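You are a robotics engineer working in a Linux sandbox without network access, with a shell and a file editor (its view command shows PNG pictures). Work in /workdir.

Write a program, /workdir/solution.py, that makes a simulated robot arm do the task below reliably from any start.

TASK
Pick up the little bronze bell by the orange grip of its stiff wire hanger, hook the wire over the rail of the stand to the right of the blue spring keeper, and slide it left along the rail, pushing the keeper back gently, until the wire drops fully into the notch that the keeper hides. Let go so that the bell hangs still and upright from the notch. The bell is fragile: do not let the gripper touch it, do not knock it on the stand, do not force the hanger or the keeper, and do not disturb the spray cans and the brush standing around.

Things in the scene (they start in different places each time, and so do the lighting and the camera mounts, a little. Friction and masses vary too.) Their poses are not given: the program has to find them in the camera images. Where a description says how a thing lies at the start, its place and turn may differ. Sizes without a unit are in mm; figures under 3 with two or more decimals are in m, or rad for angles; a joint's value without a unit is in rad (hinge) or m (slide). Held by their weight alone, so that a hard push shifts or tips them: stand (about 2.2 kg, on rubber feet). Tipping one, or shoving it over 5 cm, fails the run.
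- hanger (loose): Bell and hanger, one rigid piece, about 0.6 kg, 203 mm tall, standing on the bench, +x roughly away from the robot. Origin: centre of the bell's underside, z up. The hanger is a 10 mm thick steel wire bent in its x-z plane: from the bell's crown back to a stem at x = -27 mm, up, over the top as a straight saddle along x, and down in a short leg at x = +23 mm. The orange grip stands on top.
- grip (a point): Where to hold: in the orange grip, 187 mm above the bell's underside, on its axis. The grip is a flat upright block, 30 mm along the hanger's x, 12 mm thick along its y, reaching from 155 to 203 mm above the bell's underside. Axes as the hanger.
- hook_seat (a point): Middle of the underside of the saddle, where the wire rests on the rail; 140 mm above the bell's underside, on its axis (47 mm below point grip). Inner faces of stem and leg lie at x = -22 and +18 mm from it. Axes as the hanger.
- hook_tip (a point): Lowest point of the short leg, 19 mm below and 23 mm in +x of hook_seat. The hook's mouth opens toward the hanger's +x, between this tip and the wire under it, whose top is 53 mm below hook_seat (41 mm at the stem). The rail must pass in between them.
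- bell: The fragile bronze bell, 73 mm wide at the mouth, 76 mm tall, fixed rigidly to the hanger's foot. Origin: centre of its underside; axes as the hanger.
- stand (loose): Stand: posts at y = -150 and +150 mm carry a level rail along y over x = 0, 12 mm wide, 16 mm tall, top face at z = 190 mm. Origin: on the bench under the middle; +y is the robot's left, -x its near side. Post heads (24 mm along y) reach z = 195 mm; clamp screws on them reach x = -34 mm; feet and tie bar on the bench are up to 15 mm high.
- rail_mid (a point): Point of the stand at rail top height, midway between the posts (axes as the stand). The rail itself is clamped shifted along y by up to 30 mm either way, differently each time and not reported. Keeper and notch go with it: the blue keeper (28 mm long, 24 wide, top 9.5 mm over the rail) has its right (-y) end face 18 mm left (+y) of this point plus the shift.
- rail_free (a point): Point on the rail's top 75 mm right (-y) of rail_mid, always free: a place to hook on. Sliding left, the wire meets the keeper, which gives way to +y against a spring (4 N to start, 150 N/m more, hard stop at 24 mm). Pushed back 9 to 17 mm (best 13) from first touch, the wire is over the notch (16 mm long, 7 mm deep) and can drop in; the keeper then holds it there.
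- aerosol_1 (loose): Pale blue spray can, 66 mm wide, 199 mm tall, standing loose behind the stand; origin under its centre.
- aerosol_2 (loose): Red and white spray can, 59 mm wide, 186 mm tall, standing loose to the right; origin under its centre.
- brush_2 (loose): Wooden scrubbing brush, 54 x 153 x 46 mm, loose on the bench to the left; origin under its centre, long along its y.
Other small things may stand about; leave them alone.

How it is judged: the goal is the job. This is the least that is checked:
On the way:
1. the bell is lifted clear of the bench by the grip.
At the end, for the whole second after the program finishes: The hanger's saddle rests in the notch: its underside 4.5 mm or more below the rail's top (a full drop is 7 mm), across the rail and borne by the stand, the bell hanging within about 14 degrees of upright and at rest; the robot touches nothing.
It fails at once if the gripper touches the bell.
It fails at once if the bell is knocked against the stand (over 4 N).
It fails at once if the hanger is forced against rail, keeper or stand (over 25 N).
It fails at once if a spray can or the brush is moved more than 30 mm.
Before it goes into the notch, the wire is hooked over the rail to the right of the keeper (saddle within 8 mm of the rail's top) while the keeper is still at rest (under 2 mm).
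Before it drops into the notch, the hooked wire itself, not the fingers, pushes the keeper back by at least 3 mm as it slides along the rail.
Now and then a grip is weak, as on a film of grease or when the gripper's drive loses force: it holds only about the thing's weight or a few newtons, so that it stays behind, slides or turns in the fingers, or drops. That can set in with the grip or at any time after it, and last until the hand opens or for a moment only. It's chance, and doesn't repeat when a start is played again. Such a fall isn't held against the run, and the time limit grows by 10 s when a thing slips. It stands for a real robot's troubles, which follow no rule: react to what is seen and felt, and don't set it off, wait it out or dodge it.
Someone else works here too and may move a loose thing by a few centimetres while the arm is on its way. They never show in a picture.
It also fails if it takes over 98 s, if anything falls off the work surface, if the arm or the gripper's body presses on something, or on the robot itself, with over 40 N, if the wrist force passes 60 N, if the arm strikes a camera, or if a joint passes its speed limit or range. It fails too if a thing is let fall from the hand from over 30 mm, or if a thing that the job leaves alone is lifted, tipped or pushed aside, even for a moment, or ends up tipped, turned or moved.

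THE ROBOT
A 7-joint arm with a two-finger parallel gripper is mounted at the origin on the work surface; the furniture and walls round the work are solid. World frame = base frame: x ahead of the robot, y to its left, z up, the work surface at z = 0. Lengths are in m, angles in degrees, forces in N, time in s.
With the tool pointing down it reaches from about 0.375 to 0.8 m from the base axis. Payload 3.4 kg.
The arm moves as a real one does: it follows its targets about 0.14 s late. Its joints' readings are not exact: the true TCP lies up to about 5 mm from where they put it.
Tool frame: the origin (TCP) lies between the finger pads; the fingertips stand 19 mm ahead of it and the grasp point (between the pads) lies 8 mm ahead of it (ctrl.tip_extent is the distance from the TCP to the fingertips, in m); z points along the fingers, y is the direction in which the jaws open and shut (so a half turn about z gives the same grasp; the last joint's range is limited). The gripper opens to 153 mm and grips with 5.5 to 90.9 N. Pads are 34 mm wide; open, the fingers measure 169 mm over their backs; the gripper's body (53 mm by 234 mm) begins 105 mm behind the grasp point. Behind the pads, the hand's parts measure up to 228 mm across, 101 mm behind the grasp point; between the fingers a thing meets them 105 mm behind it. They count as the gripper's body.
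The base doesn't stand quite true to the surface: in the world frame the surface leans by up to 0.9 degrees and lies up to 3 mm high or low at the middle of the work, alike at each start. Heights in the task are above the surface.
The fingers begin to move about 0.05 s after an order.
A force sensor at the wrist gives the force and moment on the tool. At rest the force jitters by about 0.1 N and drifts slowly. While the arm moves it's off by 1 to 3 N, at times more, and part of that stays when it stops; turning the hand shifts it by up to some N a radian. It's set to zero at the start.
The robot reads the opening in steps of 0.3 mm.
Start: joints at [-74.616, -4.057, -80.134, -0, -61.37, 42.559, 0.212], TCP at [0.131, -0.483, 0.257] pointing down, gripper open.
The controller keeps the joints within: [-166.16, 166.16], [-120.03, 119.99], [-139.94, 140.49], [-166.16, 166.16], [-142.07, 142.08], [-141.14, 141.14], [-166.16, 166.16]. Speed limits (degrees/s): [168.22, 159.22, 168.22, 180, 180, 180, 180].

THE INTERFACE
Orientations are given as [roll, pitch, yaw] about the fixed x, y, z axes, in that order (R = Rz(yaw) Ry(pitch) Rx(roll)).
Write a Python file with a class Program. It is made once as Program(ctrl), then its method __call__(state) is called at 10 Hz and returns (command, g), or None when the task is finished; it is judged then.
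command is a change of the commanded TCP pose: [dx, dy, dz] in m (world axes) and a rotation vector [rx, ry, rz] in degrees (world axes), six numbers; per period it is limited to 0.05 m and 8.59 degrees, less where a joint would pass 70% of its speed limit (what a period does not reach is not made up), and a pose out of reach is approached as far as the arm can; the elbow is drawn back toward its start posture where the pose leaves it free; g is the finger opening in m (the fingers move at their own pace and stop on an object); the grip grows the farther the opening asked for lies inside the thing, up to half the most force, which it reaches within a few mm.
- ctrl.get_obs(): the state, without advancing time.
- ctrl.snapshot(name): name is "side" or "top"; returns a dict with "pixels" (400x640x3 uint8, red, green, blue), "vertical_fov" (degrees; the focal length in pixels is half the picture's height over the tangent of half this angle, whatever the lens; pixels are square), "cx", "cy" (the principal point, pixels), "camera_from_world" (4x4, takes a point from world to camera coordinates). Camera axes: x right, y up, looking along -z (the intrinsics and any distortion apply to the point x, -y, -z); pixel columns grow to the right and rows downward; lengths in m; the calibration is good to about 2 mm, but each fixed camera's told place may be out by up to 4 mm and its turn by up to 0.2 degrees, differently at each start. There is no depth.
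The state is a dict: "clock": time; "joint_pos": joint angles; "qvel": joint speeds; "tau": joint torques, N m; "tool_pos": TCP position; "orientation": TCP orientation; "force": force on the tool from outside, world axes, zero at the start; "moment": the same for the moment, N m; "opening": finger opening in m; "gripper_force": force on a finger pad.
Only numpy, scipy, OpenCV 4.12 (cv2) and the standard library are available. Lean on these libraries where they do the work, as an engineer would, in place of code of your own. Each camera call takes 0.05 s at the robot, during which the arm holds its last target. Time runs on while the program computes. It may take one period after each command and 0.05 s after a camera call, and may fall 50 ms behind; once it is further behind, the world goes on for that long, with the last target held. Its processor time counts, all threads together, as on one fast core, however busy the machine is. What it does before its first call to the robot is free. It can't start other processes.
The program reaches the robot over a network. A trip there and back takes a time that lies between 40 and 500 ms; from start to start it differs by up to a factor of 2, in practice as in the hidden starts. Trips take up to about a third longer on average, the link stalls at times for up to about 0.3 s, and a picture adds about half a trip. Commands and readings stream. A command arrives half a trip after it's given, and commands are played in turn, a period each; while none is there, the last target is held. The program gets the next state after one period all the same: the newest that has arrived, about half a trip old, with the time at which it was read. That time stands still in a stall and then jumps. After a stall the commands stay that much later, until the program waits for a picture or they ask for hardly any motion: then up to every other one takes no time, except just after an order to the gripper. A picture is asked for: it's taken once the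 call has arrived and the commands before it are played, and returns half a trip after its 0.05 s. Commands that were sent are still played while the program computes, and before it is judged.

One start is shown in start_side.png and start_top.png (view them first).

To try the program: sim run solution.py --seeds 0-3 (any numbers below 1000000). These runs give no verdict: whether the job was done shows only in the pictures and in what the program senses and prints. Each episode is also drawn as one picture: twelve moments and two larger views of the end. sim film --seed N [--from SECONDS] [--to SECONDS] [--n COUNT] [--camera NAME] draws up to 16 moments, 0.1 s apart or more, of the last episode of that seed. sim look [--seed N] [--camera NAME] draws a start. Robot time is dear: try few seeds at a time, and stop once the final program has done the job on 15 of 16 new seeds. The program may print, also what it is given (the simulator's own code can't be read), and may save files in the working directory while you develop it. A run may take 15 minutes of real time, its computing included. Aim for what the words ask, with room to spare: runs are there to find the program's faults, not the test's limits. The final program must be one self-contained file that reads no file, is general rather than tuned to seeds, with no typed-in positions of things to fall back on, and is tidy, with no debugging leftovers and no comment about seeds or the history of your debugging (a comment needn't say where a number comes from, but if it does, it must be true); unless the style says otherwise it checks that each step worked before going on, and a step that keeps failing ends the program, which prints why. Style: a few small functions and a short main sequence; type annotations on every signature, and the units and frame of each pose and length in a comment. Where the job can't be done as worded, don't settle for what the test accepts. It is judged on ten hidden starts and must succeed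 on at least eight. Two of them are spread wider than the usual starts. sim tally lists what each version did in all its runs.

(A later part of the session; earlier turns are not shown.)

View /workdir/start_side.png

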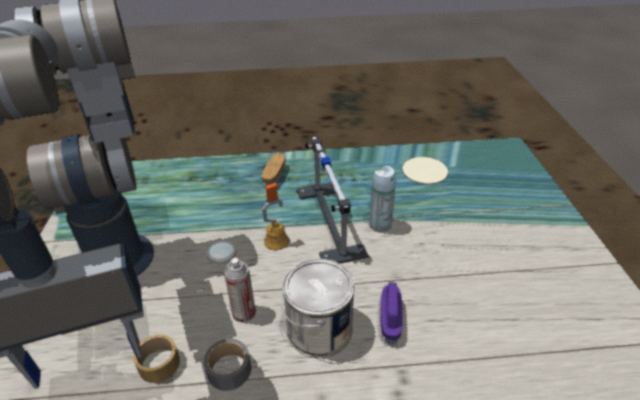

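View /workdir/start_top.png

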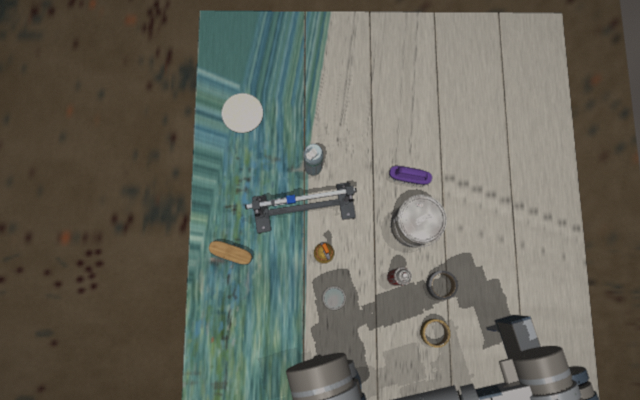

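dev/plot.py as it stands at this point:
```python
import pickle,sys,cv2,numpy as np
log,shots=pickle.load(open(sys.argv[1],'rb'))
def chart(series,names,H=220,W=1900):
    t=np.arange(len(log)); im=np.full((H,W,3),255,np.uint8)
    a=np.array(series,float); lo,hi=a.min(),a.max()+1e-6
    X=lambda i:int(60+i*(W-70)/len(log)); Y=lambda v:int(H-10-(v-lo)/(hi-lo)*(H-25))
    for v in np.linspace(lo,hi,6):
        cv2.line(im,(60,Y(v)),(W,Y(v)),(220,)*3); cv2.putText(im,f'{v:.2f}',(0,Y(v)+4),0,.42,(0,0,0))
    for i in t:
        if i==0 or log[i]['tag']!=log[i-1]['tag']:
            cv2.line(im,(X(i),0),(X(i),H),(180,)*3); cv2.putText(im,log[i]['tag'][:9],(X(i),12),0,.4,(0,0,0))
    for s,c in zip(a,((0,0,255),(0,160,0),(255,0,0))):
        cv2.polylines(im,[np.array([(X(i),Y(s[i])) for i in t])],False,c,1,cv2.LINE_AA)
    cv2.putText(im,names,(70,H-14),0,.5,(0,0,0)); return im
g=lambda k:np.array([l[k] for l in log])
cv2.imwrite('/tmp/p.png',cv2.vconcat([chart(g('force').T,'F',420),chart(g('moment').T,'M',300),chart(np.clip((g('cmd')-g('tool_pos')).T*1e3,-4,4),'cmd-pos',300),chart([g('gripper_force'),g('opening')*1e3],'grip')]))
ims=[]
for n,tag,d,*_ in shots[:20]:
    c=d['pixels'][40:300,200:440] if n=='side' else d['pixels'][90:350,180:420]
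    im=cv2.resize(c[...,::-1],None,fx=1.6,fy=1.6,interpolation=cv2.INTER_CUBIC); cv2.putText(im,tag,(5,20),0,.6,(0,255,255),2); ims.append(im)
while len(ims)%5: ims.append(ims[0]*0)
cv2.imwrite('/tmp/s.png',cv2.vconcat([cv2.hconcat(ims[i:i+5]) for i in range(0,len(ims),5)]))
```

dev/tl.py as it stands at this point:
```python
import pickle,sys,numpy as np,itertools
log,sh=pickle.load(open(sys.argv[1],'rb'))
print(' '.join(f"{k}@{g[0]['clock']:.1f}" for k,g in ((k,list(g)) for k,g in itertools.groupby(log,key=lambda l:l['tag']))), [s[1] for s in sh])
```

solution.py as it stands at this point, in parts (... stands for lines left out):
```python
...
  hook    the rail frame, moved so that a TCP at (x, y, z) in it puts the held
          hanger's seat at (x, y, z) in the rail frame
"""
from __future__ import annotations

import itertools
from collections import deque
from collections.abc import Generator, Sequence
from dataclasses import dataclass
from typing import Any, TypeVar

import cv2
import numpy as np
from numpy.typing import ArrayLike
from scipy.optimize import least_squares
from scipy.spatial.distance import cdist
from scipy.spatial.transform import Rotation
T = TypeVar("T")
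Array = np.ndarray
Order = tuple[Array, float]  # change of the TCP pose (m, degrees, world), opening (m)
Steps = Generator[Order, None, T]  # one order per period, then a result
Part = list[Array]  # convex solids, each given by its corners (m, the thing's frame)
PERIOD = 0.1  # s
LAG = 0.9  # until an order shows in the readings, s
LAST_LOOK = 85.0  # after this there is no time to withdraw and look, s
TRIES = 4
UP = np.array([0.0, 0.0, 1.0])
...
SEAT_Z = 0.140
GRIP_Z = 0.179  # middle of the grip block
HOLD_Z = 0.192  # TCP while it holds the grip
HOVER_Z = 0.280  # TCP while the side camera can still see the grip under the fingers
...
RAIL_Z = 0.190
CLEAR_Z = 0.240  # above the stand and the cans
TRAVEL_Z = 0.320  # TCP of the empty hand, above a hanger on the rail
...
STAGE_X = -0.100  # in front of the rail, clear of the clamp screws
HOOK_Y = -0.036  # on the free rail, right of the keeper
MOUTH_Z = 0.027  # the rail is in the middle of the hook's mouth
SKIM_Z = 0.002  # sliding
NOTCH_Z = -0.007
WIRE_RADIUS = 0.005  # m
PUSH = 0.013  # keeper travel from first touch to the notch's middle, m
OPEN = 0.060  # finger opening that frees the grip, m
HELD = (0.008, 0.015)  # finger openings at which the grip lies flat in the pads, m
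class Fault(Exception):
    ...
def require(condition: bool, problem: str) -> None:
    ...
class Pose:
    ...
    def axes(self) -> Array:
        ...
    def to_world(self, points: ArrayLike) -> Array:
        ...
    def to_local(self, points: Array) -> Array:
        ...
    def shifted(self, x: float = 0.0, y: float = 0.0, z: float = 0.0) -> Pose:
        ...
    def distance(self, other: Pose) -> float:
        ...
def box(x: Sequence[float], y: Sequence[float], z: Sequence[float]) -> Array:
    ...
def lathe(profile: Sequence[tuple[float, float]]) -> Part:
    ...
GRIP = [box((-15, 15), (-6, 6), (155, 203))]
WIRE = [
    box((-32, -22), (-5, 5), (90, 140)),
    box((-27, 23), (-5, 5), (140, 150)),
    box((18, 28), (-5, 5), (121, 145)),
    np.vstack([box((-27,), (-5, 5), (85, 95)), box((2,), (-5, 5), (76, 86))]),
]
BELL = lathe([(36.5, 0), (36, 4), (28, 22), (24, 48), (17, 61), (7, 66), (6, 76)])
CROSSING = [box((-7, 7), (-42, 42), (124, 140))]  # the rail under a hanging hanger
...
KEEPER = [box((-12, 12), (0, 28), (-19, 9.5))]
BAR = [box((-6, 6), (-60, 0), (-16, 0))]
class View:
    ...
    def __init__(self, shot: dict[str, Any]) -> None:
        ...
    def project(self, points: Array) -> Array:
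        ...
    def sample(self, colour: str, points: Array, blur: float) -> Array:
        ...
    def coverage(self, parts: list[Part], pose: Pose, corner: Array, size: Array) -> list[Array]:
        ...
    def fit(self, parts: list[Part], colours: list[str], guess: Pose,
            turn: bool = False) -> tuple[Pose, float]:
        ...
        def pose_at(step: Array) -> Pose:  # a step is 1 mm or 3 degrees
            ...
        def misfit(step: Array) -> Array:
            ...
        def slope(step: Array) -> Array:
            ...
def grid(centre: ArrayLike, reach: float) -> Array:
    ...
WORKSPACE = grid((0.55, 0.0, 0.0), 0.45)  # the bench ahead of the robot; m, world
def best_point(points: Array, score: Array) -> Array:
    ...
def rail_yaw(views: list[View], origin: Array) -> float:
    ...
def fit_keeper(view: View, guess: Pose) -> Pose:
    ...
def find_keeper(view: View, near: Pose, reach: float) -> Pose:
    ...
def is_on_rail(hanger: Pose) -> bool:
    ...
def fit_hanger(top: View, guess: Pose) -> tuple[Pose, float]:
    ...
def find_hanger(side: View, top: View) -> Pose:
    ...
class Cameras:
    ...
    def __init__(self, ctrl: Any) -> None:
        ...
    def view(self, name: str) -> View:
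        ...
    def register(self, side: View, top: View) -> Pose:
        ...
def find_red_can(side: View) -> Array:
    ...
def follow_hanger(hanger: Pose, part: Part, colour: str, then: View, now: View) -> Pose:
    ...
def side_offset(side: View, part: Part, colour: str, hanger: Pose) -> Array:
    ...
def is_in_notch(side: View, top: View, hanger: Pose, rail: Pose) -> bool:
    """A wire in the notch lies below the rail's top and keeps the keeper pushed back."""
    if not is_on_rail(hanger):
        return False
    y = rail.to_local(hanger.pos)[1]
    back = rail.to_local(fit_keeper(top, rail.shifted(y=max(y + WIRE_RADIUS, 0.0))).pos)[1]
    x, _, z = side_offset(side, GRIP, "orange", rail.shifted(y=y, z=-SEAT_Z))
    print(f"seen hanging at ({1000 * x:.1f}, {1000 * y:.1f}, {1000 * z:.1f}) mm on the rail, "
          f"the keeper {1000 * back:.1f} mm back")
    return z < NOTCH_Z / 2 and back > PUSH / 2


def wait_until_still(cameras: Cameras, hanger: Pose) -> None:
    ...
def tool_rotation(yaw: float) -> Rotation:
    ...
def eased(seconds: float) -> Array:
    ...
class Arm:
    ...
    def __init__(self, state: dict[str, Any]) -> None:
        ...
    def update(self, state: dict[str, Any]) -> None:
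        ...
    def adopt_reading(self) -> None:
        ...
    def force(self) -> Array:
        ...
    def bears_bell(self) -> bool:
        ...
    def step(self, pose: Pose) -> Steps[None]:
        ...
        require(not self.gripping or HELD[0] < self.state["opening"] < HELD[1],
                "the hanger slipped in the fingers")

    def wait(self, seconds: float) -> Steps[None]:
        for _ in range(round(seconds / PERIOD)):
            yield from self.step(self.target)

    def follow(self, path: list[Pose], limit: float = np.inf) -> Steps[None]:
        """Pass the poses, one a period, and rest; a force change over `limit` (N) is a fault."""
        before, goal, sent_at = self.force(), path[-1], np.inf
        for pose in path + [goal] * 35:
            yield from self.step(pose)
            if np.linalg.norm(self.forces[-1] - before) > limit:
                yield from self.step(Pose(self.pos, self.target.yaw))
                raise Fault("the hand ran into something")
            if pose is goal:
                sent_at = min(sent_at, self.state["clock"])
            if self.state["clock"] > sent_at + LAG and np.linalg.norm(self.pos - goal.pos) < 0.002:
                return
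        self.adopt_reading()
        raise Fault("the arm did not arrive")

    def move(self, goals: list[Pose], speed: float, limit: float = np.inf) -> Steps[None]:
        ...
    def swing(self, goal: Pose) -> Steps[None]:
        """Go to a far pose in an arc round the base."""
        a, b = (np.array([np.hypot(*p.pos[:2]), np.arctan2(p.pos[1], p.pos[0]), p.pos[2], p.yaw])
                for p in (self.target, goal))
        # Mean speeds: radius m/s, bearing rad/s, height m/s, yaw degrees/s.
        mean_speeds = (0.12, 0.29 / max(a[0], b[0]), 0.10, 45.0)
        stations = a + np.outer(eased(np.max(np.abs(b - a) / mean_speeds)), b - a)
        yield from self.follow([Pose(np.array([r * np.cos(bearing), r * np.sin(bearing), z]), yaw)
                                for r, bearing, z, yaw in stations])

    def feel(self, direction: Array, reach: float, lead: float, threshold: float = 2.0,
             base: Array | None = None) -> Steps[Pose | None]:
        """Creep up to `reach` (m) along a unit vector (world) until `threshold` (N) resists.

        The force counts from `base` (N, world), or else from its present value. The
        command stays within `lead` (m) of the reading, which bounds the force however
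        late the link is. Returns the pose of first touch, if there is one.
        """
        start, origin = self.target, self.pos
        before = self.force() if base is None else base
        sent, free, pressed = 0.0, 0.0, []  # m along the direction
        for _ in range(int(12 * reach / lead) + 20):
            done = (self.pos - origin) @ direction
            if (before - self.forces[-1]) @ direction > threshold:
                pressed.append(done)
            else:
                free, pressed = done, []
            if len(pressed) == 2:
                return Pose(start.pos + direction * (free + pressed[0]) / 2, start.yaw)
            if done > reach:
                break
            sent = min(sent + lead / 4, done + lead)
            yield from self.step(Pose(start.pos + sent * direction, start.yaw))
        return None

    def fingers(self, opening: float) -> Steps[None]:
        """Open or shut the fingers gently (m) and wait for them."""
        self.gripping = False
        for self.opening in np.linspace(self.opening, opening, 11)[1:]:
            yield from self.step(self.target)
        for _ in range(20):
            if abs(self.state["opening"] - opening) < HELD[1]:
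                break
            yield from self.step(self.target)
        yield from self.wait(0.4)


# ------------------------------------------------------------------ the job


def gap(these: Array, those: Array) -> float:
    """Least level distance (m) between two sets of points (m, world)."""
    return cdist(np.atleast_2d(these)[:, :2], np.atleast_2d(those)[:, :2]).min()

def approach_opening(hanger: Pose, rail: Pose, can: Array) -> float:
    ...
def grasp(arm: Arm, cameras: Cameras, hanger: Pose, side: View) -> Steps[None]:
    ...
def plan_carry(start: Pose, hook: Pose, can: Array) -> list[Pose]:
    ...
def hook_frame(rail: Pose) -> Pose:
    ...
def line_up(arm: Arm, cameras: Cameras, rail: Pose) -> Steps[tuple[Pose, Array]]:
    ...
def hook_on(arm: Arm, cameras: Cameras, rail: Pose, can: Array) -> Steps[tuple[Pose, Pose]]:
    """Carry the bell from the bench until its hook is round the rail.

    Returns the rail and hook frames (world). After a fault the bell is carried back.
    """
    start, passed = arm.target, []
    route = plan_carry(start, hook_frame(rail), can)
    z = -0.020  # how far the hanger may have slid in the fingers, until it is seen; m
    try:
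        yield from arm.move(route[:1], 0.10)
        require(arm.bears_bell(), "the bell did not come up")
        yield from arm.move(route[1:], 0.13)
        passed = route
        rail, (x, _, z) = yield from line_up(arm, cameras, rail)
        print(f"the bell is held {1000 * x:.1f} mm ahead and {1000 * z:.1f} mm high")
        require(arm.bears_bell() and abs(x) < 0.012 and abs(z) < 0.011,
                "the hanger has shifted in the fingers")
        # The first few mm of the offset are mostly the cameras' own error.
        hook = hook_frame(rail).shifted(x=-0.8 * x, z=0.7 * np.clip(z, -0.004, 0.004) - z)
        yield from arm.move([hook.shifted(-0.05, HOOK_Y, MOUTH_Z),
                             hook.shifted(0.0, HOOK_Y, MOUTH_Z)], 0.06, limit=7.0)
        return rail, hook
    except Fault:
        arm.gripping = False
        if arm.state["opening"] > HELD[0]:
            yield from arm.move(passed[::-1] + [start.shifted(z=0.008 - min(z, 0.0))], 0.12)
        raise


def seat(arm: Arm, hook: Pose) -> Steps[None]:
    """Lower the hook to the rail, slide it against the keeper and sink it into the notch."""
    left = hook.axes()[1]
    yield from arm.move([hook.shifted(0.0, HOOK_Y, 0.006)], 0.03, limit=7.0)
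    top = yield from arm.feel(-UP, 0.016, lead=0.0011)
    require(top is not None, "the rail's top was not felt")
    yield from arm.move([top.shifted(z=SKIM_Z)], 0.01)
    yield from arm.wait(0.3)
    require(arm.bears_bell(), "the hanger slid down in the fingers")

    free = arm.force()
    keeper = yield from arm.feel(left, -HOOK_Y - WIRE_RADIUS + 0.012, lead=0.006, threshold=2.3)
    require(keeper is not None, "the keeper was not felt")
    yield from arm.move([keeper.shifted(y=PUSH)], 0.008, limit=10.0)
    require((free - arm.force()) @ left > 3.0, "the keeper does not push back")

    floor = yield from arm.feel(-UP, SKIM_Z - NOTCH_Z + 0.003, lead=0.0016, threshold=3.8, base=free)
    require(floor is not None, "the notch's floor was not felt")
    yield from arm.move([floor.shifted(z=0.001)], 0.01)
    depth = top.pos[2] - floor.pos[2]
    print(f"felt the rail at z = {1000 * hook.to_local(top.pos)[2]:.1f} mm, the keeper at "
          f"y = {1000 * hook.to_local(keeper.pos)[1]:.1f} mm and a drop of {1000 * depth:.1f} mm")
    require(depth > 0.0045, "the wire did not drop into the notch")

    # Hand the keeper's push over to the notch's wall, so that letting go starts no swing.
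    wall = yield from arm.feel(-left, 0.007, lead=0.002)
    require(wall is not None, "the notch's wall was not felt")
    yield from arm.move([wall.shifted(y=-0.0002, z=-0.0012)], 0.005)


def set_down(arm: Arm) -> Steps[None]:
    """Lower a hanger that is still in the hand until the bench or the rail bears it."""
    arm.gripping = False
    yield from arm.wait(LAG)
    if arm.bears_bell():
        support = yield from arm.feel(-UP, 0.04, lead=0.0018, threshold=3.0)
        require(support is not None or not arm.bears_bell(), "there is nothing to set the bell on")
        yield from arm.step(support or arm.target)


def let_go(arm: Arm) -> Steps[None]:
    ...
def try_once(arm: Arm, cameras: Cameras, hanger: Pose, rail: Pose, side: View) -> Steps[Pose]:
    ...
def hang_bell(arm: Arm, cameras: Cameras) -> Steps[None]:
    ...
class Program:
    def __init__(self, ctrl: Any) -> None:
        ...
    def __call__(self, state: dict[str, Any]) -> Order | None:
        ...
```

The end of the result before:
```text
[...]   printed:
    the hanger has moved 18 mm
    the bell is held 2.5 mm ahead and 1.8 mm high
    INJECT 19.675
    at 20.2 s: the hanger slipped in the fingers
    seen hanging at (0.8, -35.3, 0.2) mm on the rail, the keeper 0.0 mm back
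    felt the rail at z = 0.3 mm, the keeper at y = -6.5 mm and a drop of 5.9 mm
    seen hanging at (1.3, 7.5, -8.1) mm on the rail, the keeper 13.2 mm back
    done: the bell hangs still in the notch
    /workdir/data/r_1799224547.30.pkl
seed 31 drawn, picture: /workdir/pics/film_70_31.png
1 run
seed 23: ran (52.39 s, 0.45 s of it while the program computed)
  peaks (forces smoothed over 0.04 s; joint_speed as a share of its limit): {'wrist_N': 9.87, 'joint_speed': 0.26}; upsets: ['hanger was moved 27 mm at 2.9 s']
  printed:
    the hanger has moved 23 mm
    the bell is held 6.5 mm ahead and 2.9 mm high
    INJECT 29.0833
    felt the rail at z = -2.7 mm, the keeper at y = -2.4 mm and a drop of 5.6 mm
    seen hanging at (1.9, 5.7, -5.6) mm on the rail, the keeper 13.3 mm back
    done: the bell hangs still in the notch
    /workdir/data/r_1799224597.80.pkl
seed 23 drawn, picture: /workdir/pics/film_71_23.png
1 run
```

```bash
cd /workdir; python3 dev/plot.py data/r_1799224547.30.pkl; cp /tmp/p.png /tmp/p2.png; python3 dev/tl.py data/r_1799224547.30.pkl; python3 dev/plot.py data/r_1799224479.27.pkl;python3 dev/tl.py data/r_1799224479.27.pkl; python3 - <<'E'
import pickle,numpy as np
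np.set_printoptions(precision=2,suppress=True,linewidth=170)
log,sh=pickle.load(open('data/r_1799224407.91.pkl','rb'))
for l in log:
    if 12.8<l['clock']<16: print(l['tag'],round(l['clock'],2),l['tool_pos']*1e3,l['force'],l['opening'])
E
```

View /tmp/p2.png

View /tmp/p.png

View /tmp/s.png

```text
gras.swin@0.0 gras.move@4.3 gras.fing@9.5 gras.wait@11.2 hook.move@11.3 seat.move@19.7 set_.wait@20.2 let_.fing@21.1 let_.move@22.8 foll.step@24.5 gras.swin@29.2 gras.move@35.4 gras.fing@38.5 gras.wait@40.0 move.foll@40.2 seat.move@42.0 seat.feel@43.2 seat.move@47.3 seat.wait@48.7 seat.feel@49.0 seat.move@52.6 seat.feel@54.4 seat.move@58.6 seat.feel@59.8 seat.move@61.5 let_.fing@62.9 let_.move@64.7 foll.step@66.5 @71.2 ['0.0', '0.0', '4.3', '7.5', '16.4', '29.2', '29.2', '35.4', '71.2', '71.2', '71.2', '71.2']
gras.swin@0.0 gras.move@4.4 gras.fing@7.7 gras.wait@9.9 hook.move@10.0 seat.move@17.4 seat.feel@19.2 seat.move@24.5 seat.wait@25.9 seat.feel@26.2 seat.move@28.3 set_.wait@30.1 let_.fing@30.9 let_.move@32.5 foll.step@34.3 gras.swin@38.8 gras.move@44.8 gras.fing@47.8 gras.wait@49.4 move.foll@49.5 seat.move@52.1 seat.feel@53.3 seat.move@57.6 seat.wait@58.9 seat.feel@59.1 seat.move@63.5 seat.feel@65.2 seat.move@70.7 seat.feel@71.9 seat.move@73.7 let_.fing@75.2 let_.move@76.8 foll.step@78.6 @83.2 ['0.0', '0.0', '4.4', '7.7', '14.2', '38.8', '38.8', '44.8', '83.2', '83.2', '83.2', '83.2']
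hook.move 12.84 [515.83 208.07 269.46] [ 0.11  0.48 -7.2 ] 0.011718000000000001
hook.move 12.93 [516.23 207.28 269.69] [-0.41  0.98 -7.67] 0.011718000000000001
hook.move 13.04 [519.35 202.53 270.26] [-1.03  2.03 -7.59] 0.011718000000000001
hook.move 13.14 [525.1  193.51 270.32] [ 0.26  1.68 -6.25] 0.011718000000000001
hook.move 13.23 [532.3  181.97 270.06] [ 0.69  1.19 -7.06] 0.011718000000000001
hook.move 13.35 [542.95 164.82 269.75] [-0.02 -0.39 -7.78] 0.011718000000000001
hook.move 13.44 [551.73 150.68 269.75] [ 0.7  -1.5   0.37] 0.012555
hook.move 13.55 [562.22 134.89 270.49] [ 1.28 -0.5  -0.37] 0.019251
hook.move 13.63 [569.01 124.04 270.68] [ 0.29 -0.08  0.64] 0.019809
hook.move 13.74 [575.66 112.92 270.22] [ 0.39 -1.35 -0.77] 0.020088
hook.move 13.84 [579.14 106.9  269.7 ] [ 0.86 -1.24 -0.4 ] 0.019251
hook.move 13.94 [580.1  105.16 269.56] [ 0.38 -0.14  0.2 ] 0.004743
hook.move 14.04 [579.57 105.87 269.34] [ 0.36 -0.09 -0.24] 0.000558
hook.move 14.12 [578.66 108.5  268.38] [ 1.04 -0.14 -0.13] 0.000558
hook.move 14.25 [572.37 118.25 263.59] [1.59 0.16 0.28] 0.000558
hook.move 14.34 [565.73 128.19 258.6 ] [-0.08  0.45 -0.69] 0.000558
hook.move 14.43 [558.24 139.9  253.  ] [0.04 0.43 0.3 ] 0.000558
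hook.move 14.54 [548.96 154.75 245.99] [-1.   -1.45 -1.01] 0.000558
hook.move 14.64 [540.38 168.55 239.56] [-0.92 -1.25 -0.31] 0.000558
hook.move 14.74 [532.32 181.45 233.39] [-0.42 -0.58 -0.41] 0.000558
hook.move 14.82 [526.39 190.96 228.87] [ 0.51  0.55 -0.01] 0.000558
hook.move 14.94 [519.94 201.14 223.86] [-0.72  0.54  0.65] 0.000558
hook.move 15.03 [516.96 205.88 221.59] [-0.67 -0.07  0.18] 0.000558
hook.move 15.12 [516.08 207.65 220.83] [ 0.58 -0.02 -0.29] 0.000558
hook.move 15.24 [516.28 207.8  220.88] [0.12 0.17 0.16] 0.000558
hook.move 15.34 [516.23 207.83 220.84] [-0.11 -0.06 -0.03] 0.000558
hook.move 15.44 [516.23 207.8  220.85] [ 0.2   0.21 -0.09] 0.000558
hook.move 15.5 [516.26 207.83 220.92] [ 0.51 -0.07  0.1 ] 0.000558
set_.wait 15.64 [516.25 207.9  220.99] [ 0.26 -0.11 -0.16] 0.000558
set_.wait 15.72 [516.13 207.9  220.89] [-0.03 -0.05  0.07] 0.000558
set_.wait 15.82 [516.03 207.82 220.78] [ 0.06  0.11 -0.09] 0.000558
set_.wait 15.93 [516.03 207.83 220.73] [ 0.05 -0.04 -0.  ] 0.000558
```

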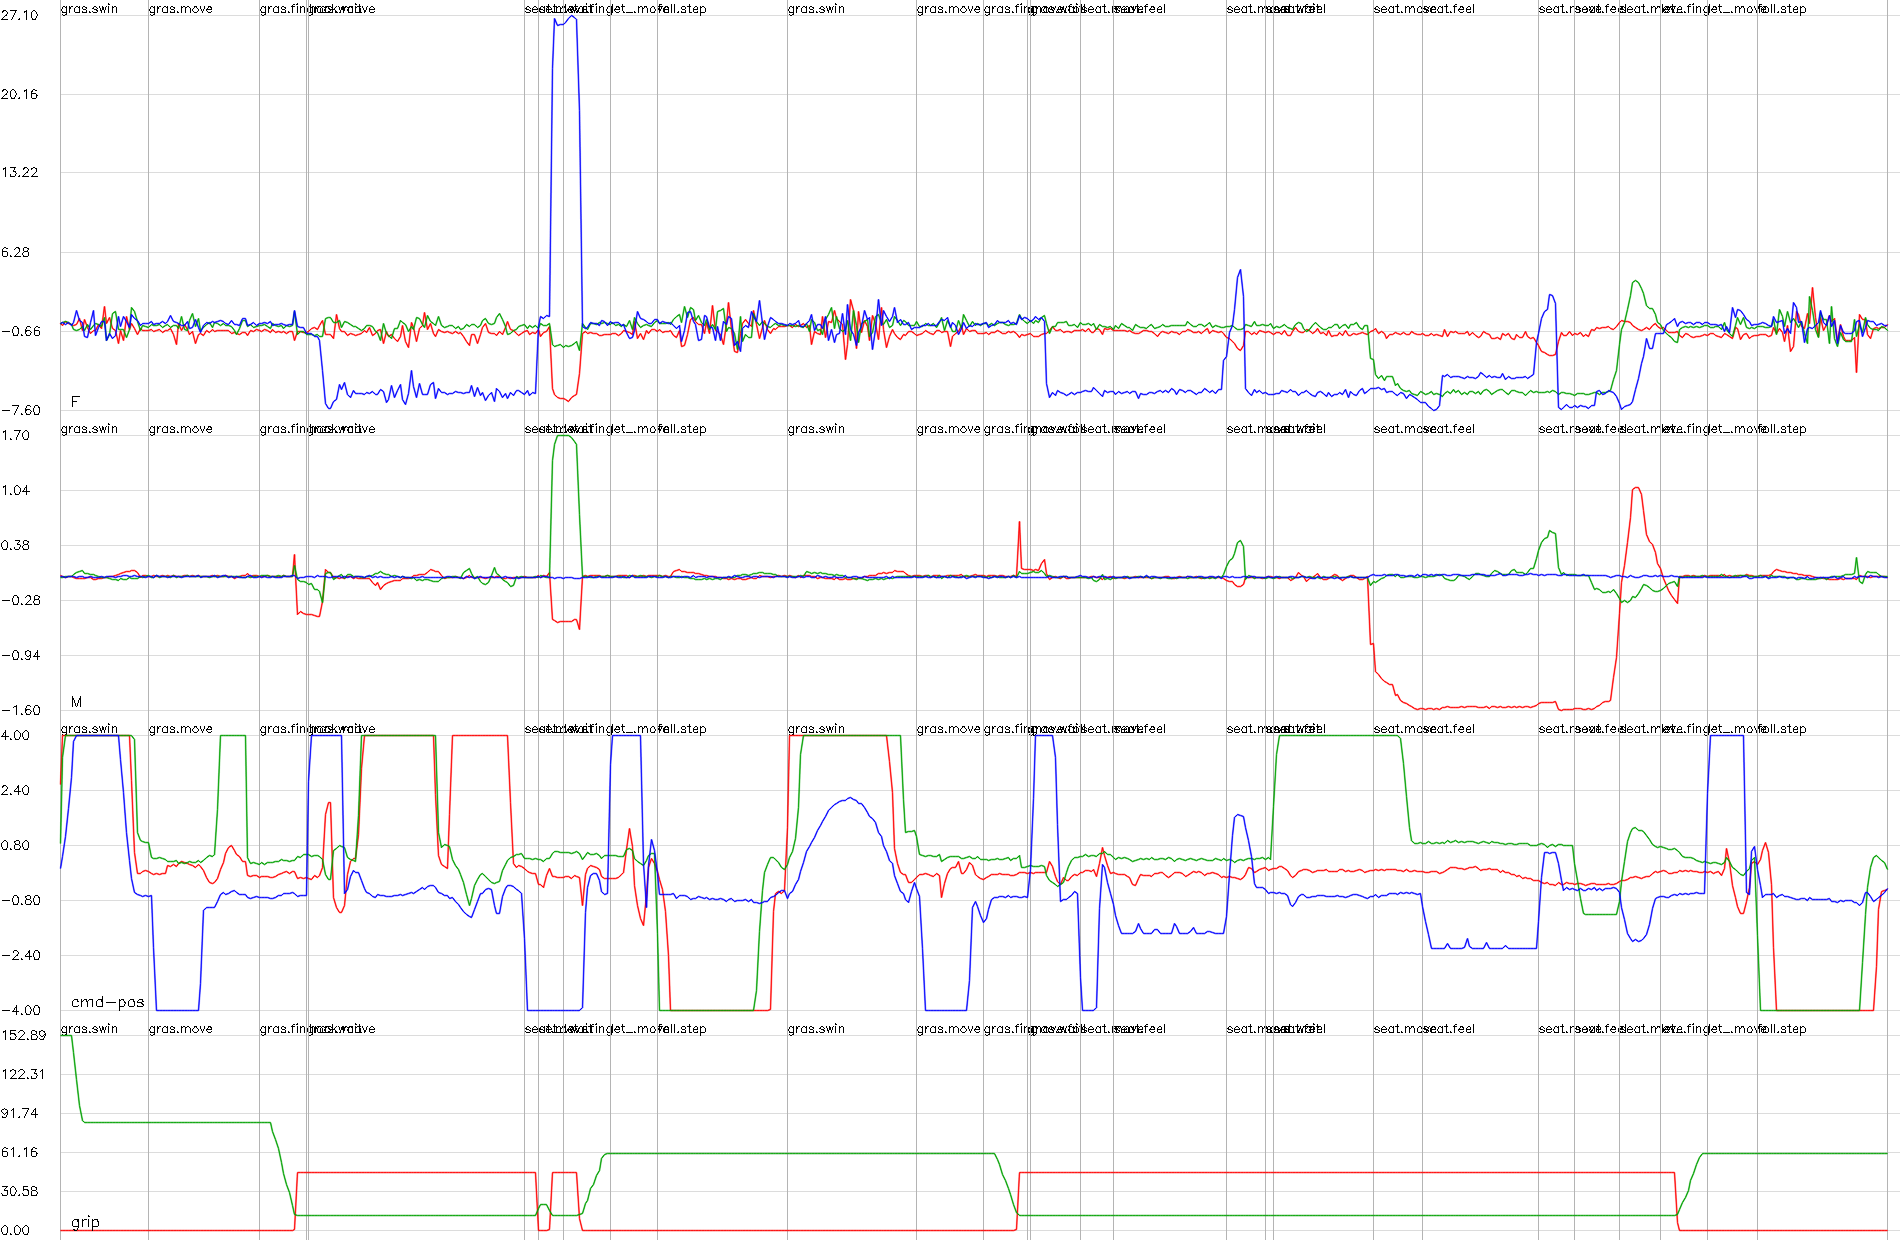

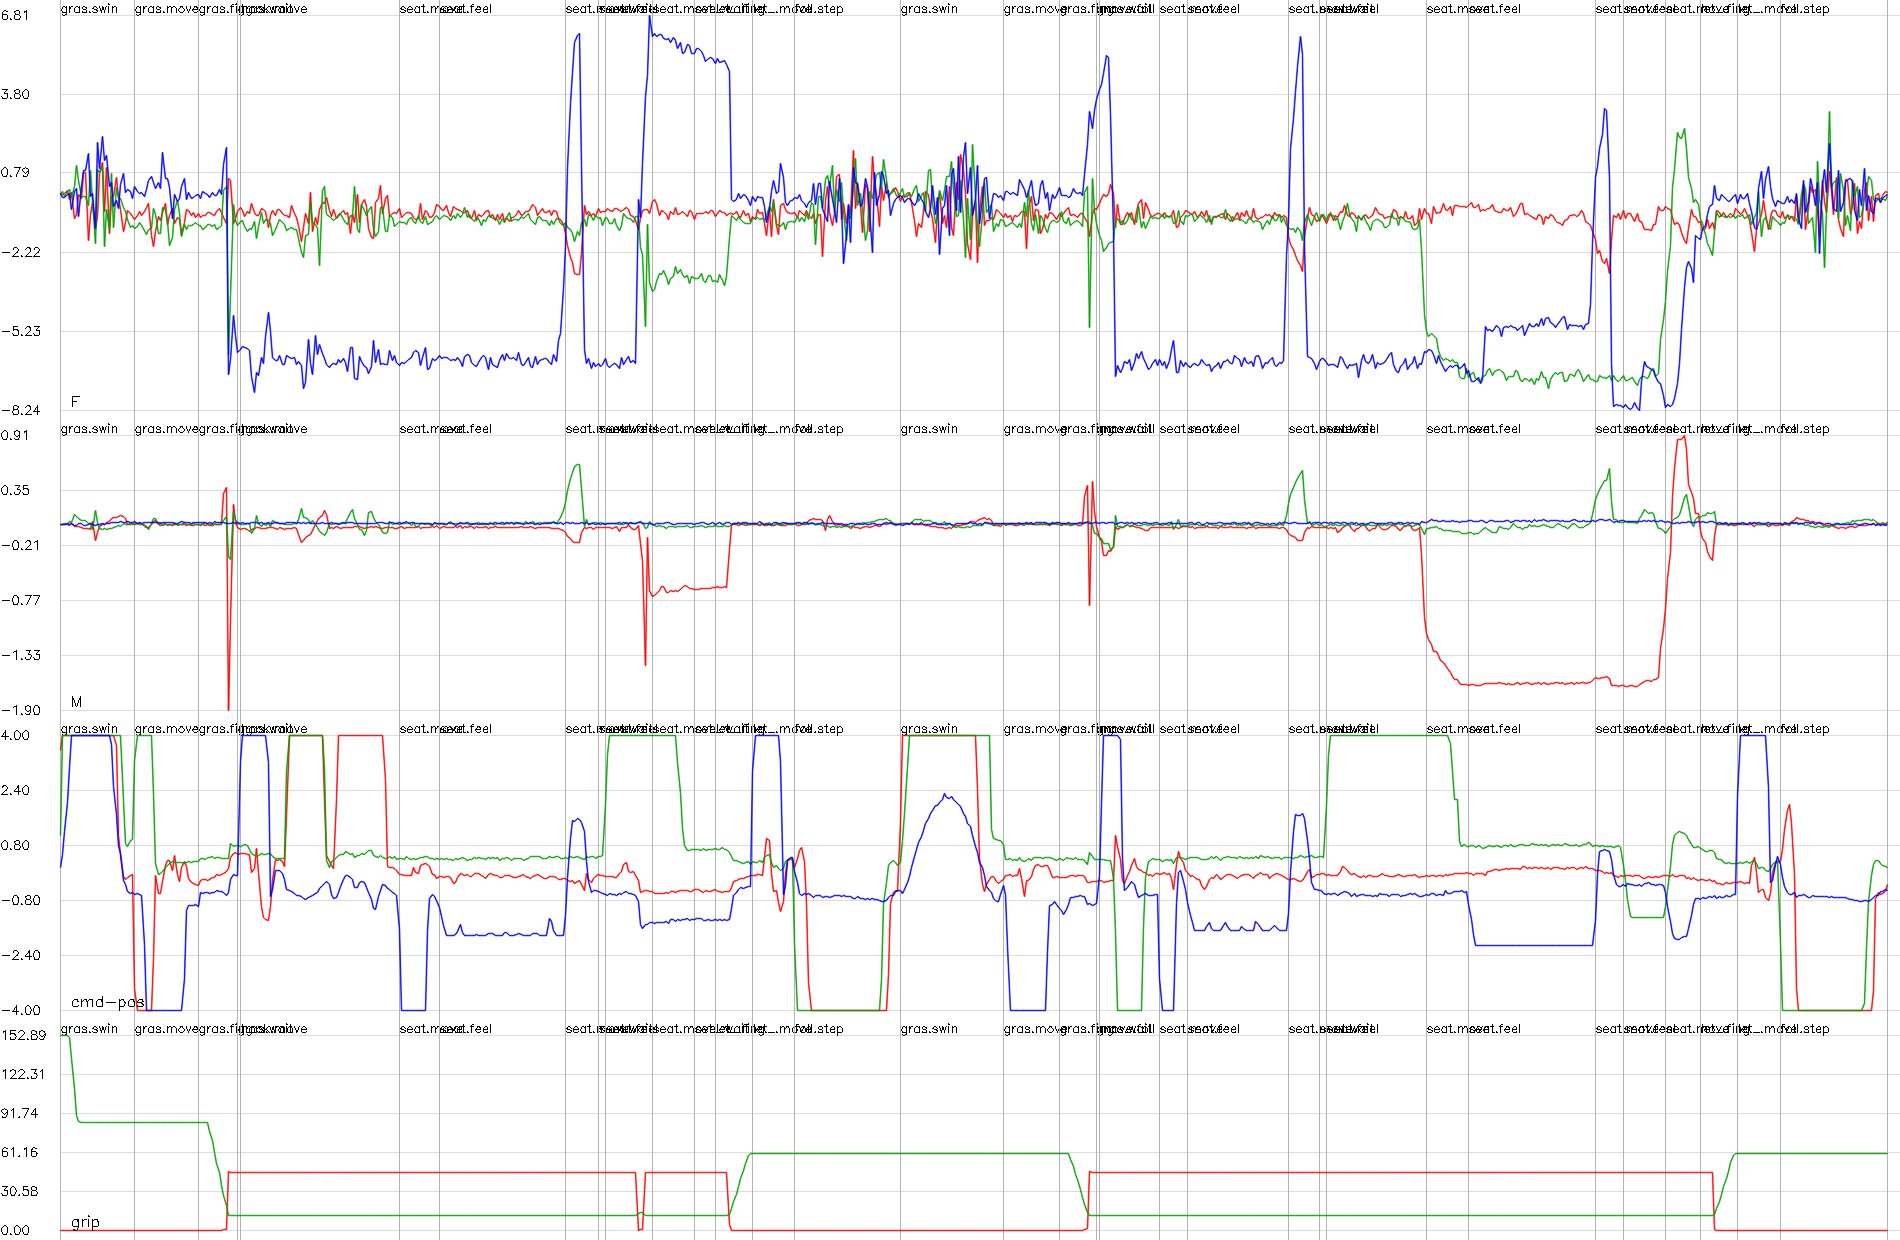

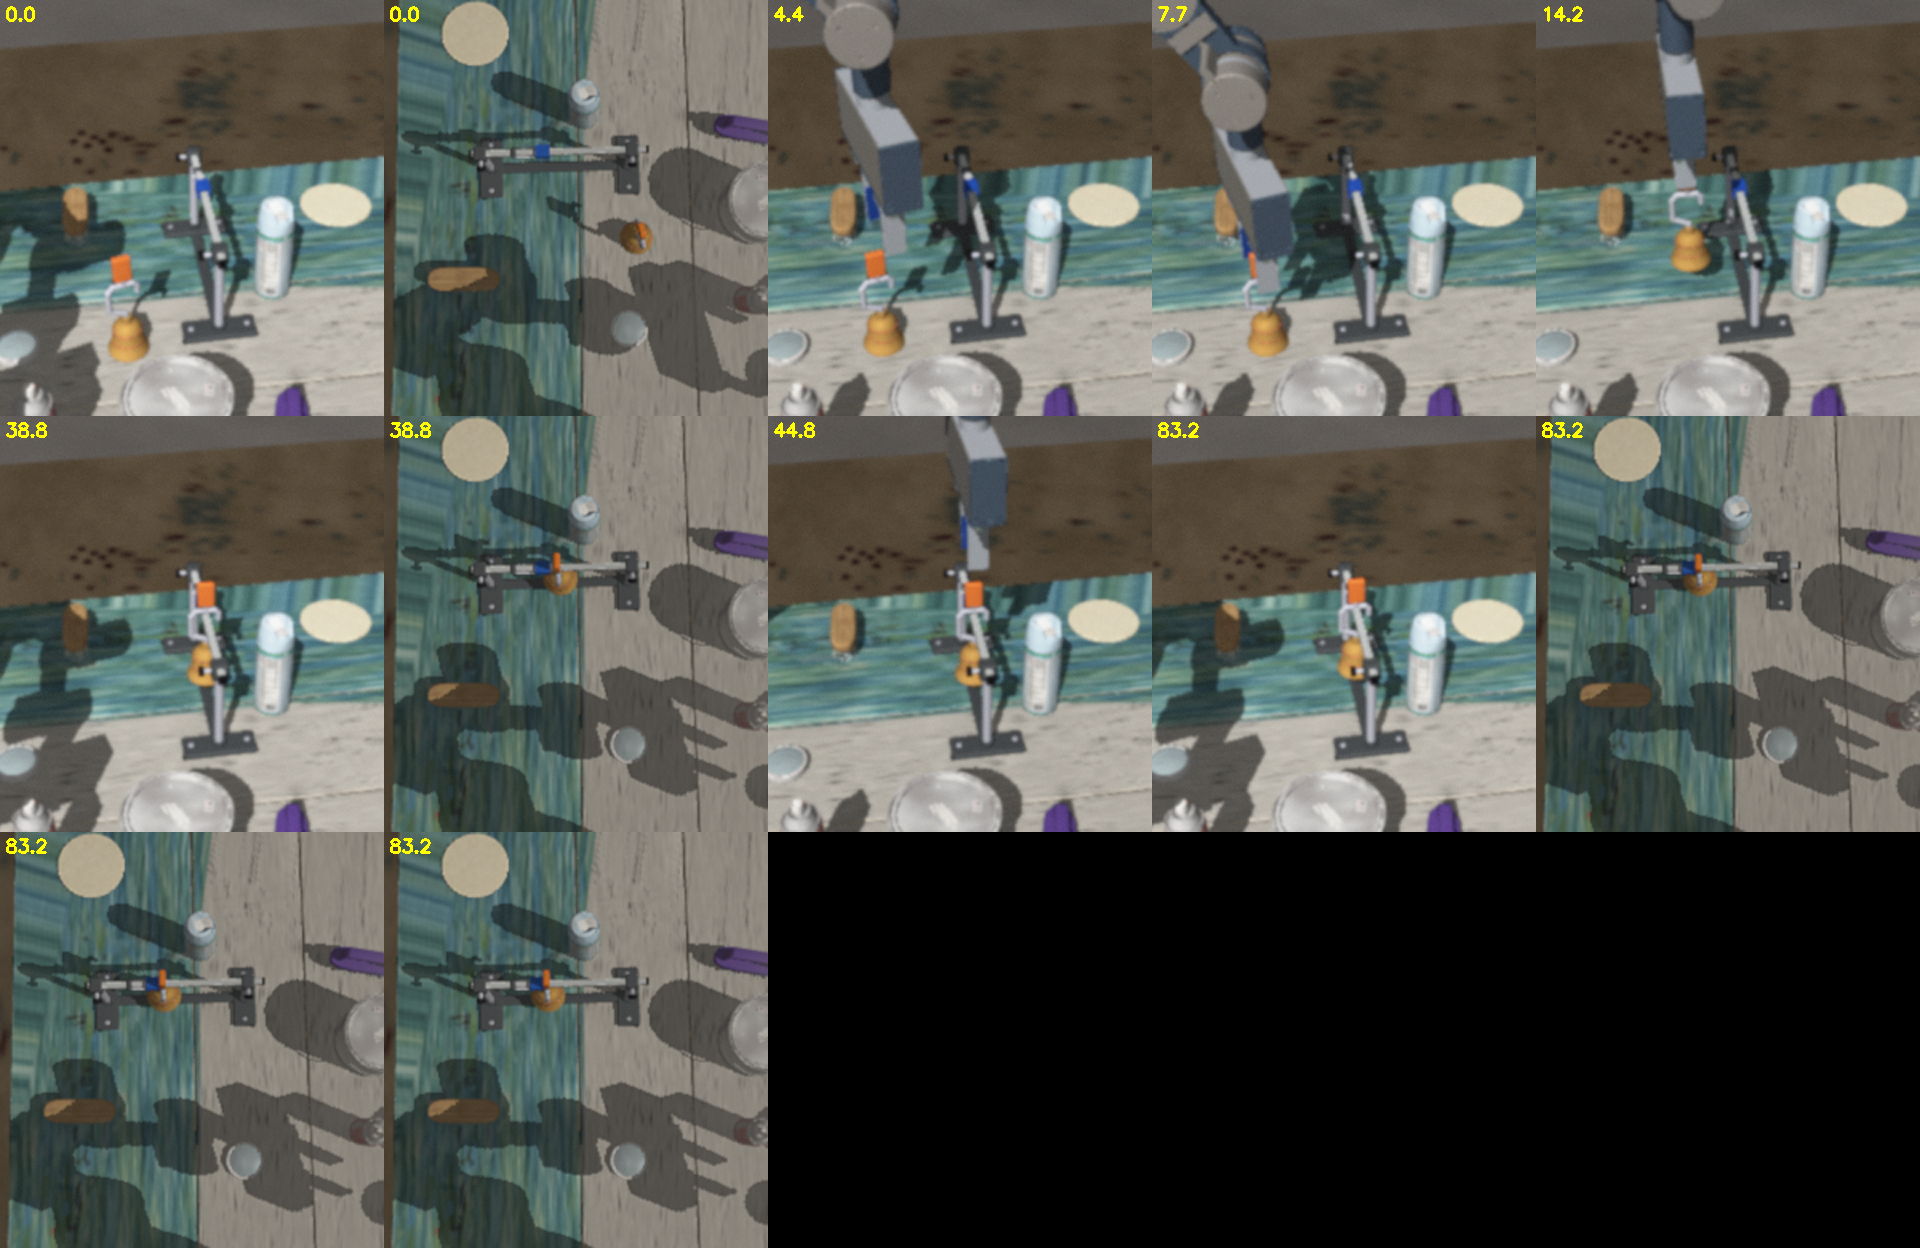

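```bash
cd /workdir; python3 - <<'E'
s=open('solution.py').read()
def rep(a,b):
    global s
    assert s.count(a)==1,a
    s=s.replace(a,b)
rep('import Generator, Sequence','import Callable, Generator, Sequence')
rep('''    def follow(self''','''    def wait_for(self, condition: Callable[[], bool], seconds: float) -> Steps[bool]:
        """Hold still until the condition is met, and a little longer for the readings to settle."""
        for _ in range(round(seconds / PERIOD)):
            if condition():
                break
            yield from self.step(self.target)
        yield from self.wait(0.3)
        return condition()

    def follow(self''')
rep('''                yield from self.step(Pose(self.pos, self.target.yaw))
''','''                ahead = self.target.pos - self.pos
                back = self.pos - 0.003 * ahead / max(np.linalg.norm(ahead), 0.003)
                yield from self.step(Pose(back, self.target.yaw))
''')
rep('goal.pos) < 0.002:','goal.pos) < 0.003:')
rep('mean_speeds = (0.12,','mean_speeds = (0.14,')
rep('''             base: Array | None = None) ->''','''             base: Array | None = None, brisk: float = 0.0) ->''')
rep('''        late the link is. Returns the pose of first touch, if there is one.
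''','''        late the link is; the lead is doubled over the first `brisk` (m), where no touch
        is expected. Returns the pose of first touch, if there is one.
''')
rep('''            sent = min(sent + lead / 4, done + lead)
''','''            allowed = np.clip(brisk - done, lead, 2 * lead)
            sent = min(sent + allowed / 4, done + allowed)
''')
a=s.index('        for self.opening in'); b=s.index('# ------------------------------------------------------------------ the job')
s=s[:a]+'''        for width in np.linspace(self.opening, opening, 11)[1:]:
            self.opening = width
            yield from self.step(self.target)
        yield from self.wait_for(lambda: abs(self.state["opening"] - opening) < HELD[1], 2.0)


'''+s[b:]
rep('''    yield from arm.move([hook.shifted(0.0, HOOK_Y, 0.006)], 0.03, limit=7.0)
    top = yield from arm.feel(-UP, 0.016, lead=0.0011)
''','''    height = hook.to_local(arm.target.pos)[2]
    top = yield from arm.feel(-UP, height + 0.010, lead=0.001, brisk=height - 0.002)
''')
rep('''    yield from arm.wait(0.3)
    require(arm.bears_bell(), "the hanger slid down in the fingers")
''','''    require((yield from arm.wait_for(arm.bears_bell, 1.0)), "the hanger slid down in the fingers")
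''')
rep('''        arm.gripping = False
        if arm.state["opening"] > HELD[0]:
''','''        if (yield from arm.still_holds()):
''')
rep('''    arm.gripping = False
    yield from arm.wait(LAG)
    if arm.bears_bell():
        support''','''    if (yield from arm.still_holds()):
        support''')
rep('''    def follow(self''','''    def still_holds(self) -> Steps[bool]:
        """After a fault: come to rest and tell whether the bell hangs from the fingers."""
        self.gripping = False
        yield from self.wait(LAG if self.state["opening"] > HELD[0] else 0.0)
        return self.bears_bell()

    def follow(self''')
rep('return z < NOTCH_Z / 2 and back > PUSH / 2','return z < -0.002 and back > 0.008')
open('solution.py','w').write(s)
E
mk(){ (cat solution.py dev/logwrap.py; echo "WHEN=$2;LEN=$3;G=$4"; cat dev/inj.py) > dev/inj_$1.py; }
mk C "('seat.feel',1,25)" 2 0.014; mk E "('seat.move',2,9)" 8 0.025
sim run dev/inj_C.py --seeds 31; sim run dev/inj_E.py --seeds 41
```

```text
seed 31: ran (50.66 s, 0.45 s of it while the program computed)
  peaks (forces smoothed over 0.04 s; joint_speed as a share of its limit): {'wrist_N': 11.15, 'joint_speed': 0.22}; upsets: ['hanger was moved 18 mm at 6.1 s']
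  printed:
    the hanger has moved 18 mm
    the bell is held 2.2 mm ahead and 1.8 mm high
    INJECT 22.5167
    felt the rail at z = 19.0 mm, the keeper at y = -5.7 mm and a drop of 5.1 mm
    seen hanging at (0.5, 8.1, -8.7) mm on the rail, the keeper 13.0 mm back
    done: the bell hangs still in the notch
    /workdir/data/r_1799224734.38.pkl
seed 31 drawn, picture: /workdir/pics/film_72_31.png
1 run
seed 41: ran (45.58 s, 0.38 s of it while the program computed)
  peaks (forces smoothed over 0.04 s; joint_speed as a share of its limit): {'wrist_N': 15.09, 'joint_speed': 0.29}; upsets: ['hanger was moved 15 mm at 3.5 s']
  printed:
    the hanger has moved 16 mm
    the bell is held 1.8 mm ahead and -2.0 mm high
    INJECT 32.7583
    at 33.3 s: the hanger slipped in the fingers
    seen hanging at (1.5, 3.6, -7.9) mm on the rail, the keeper 11.3 mm back
    done: the bell hangs still in the notch
    /workdir/data/r_1799224780.50.pkl
seed 41 drawn, picture: /workdir/pics/film_73_41.png
1 run
```

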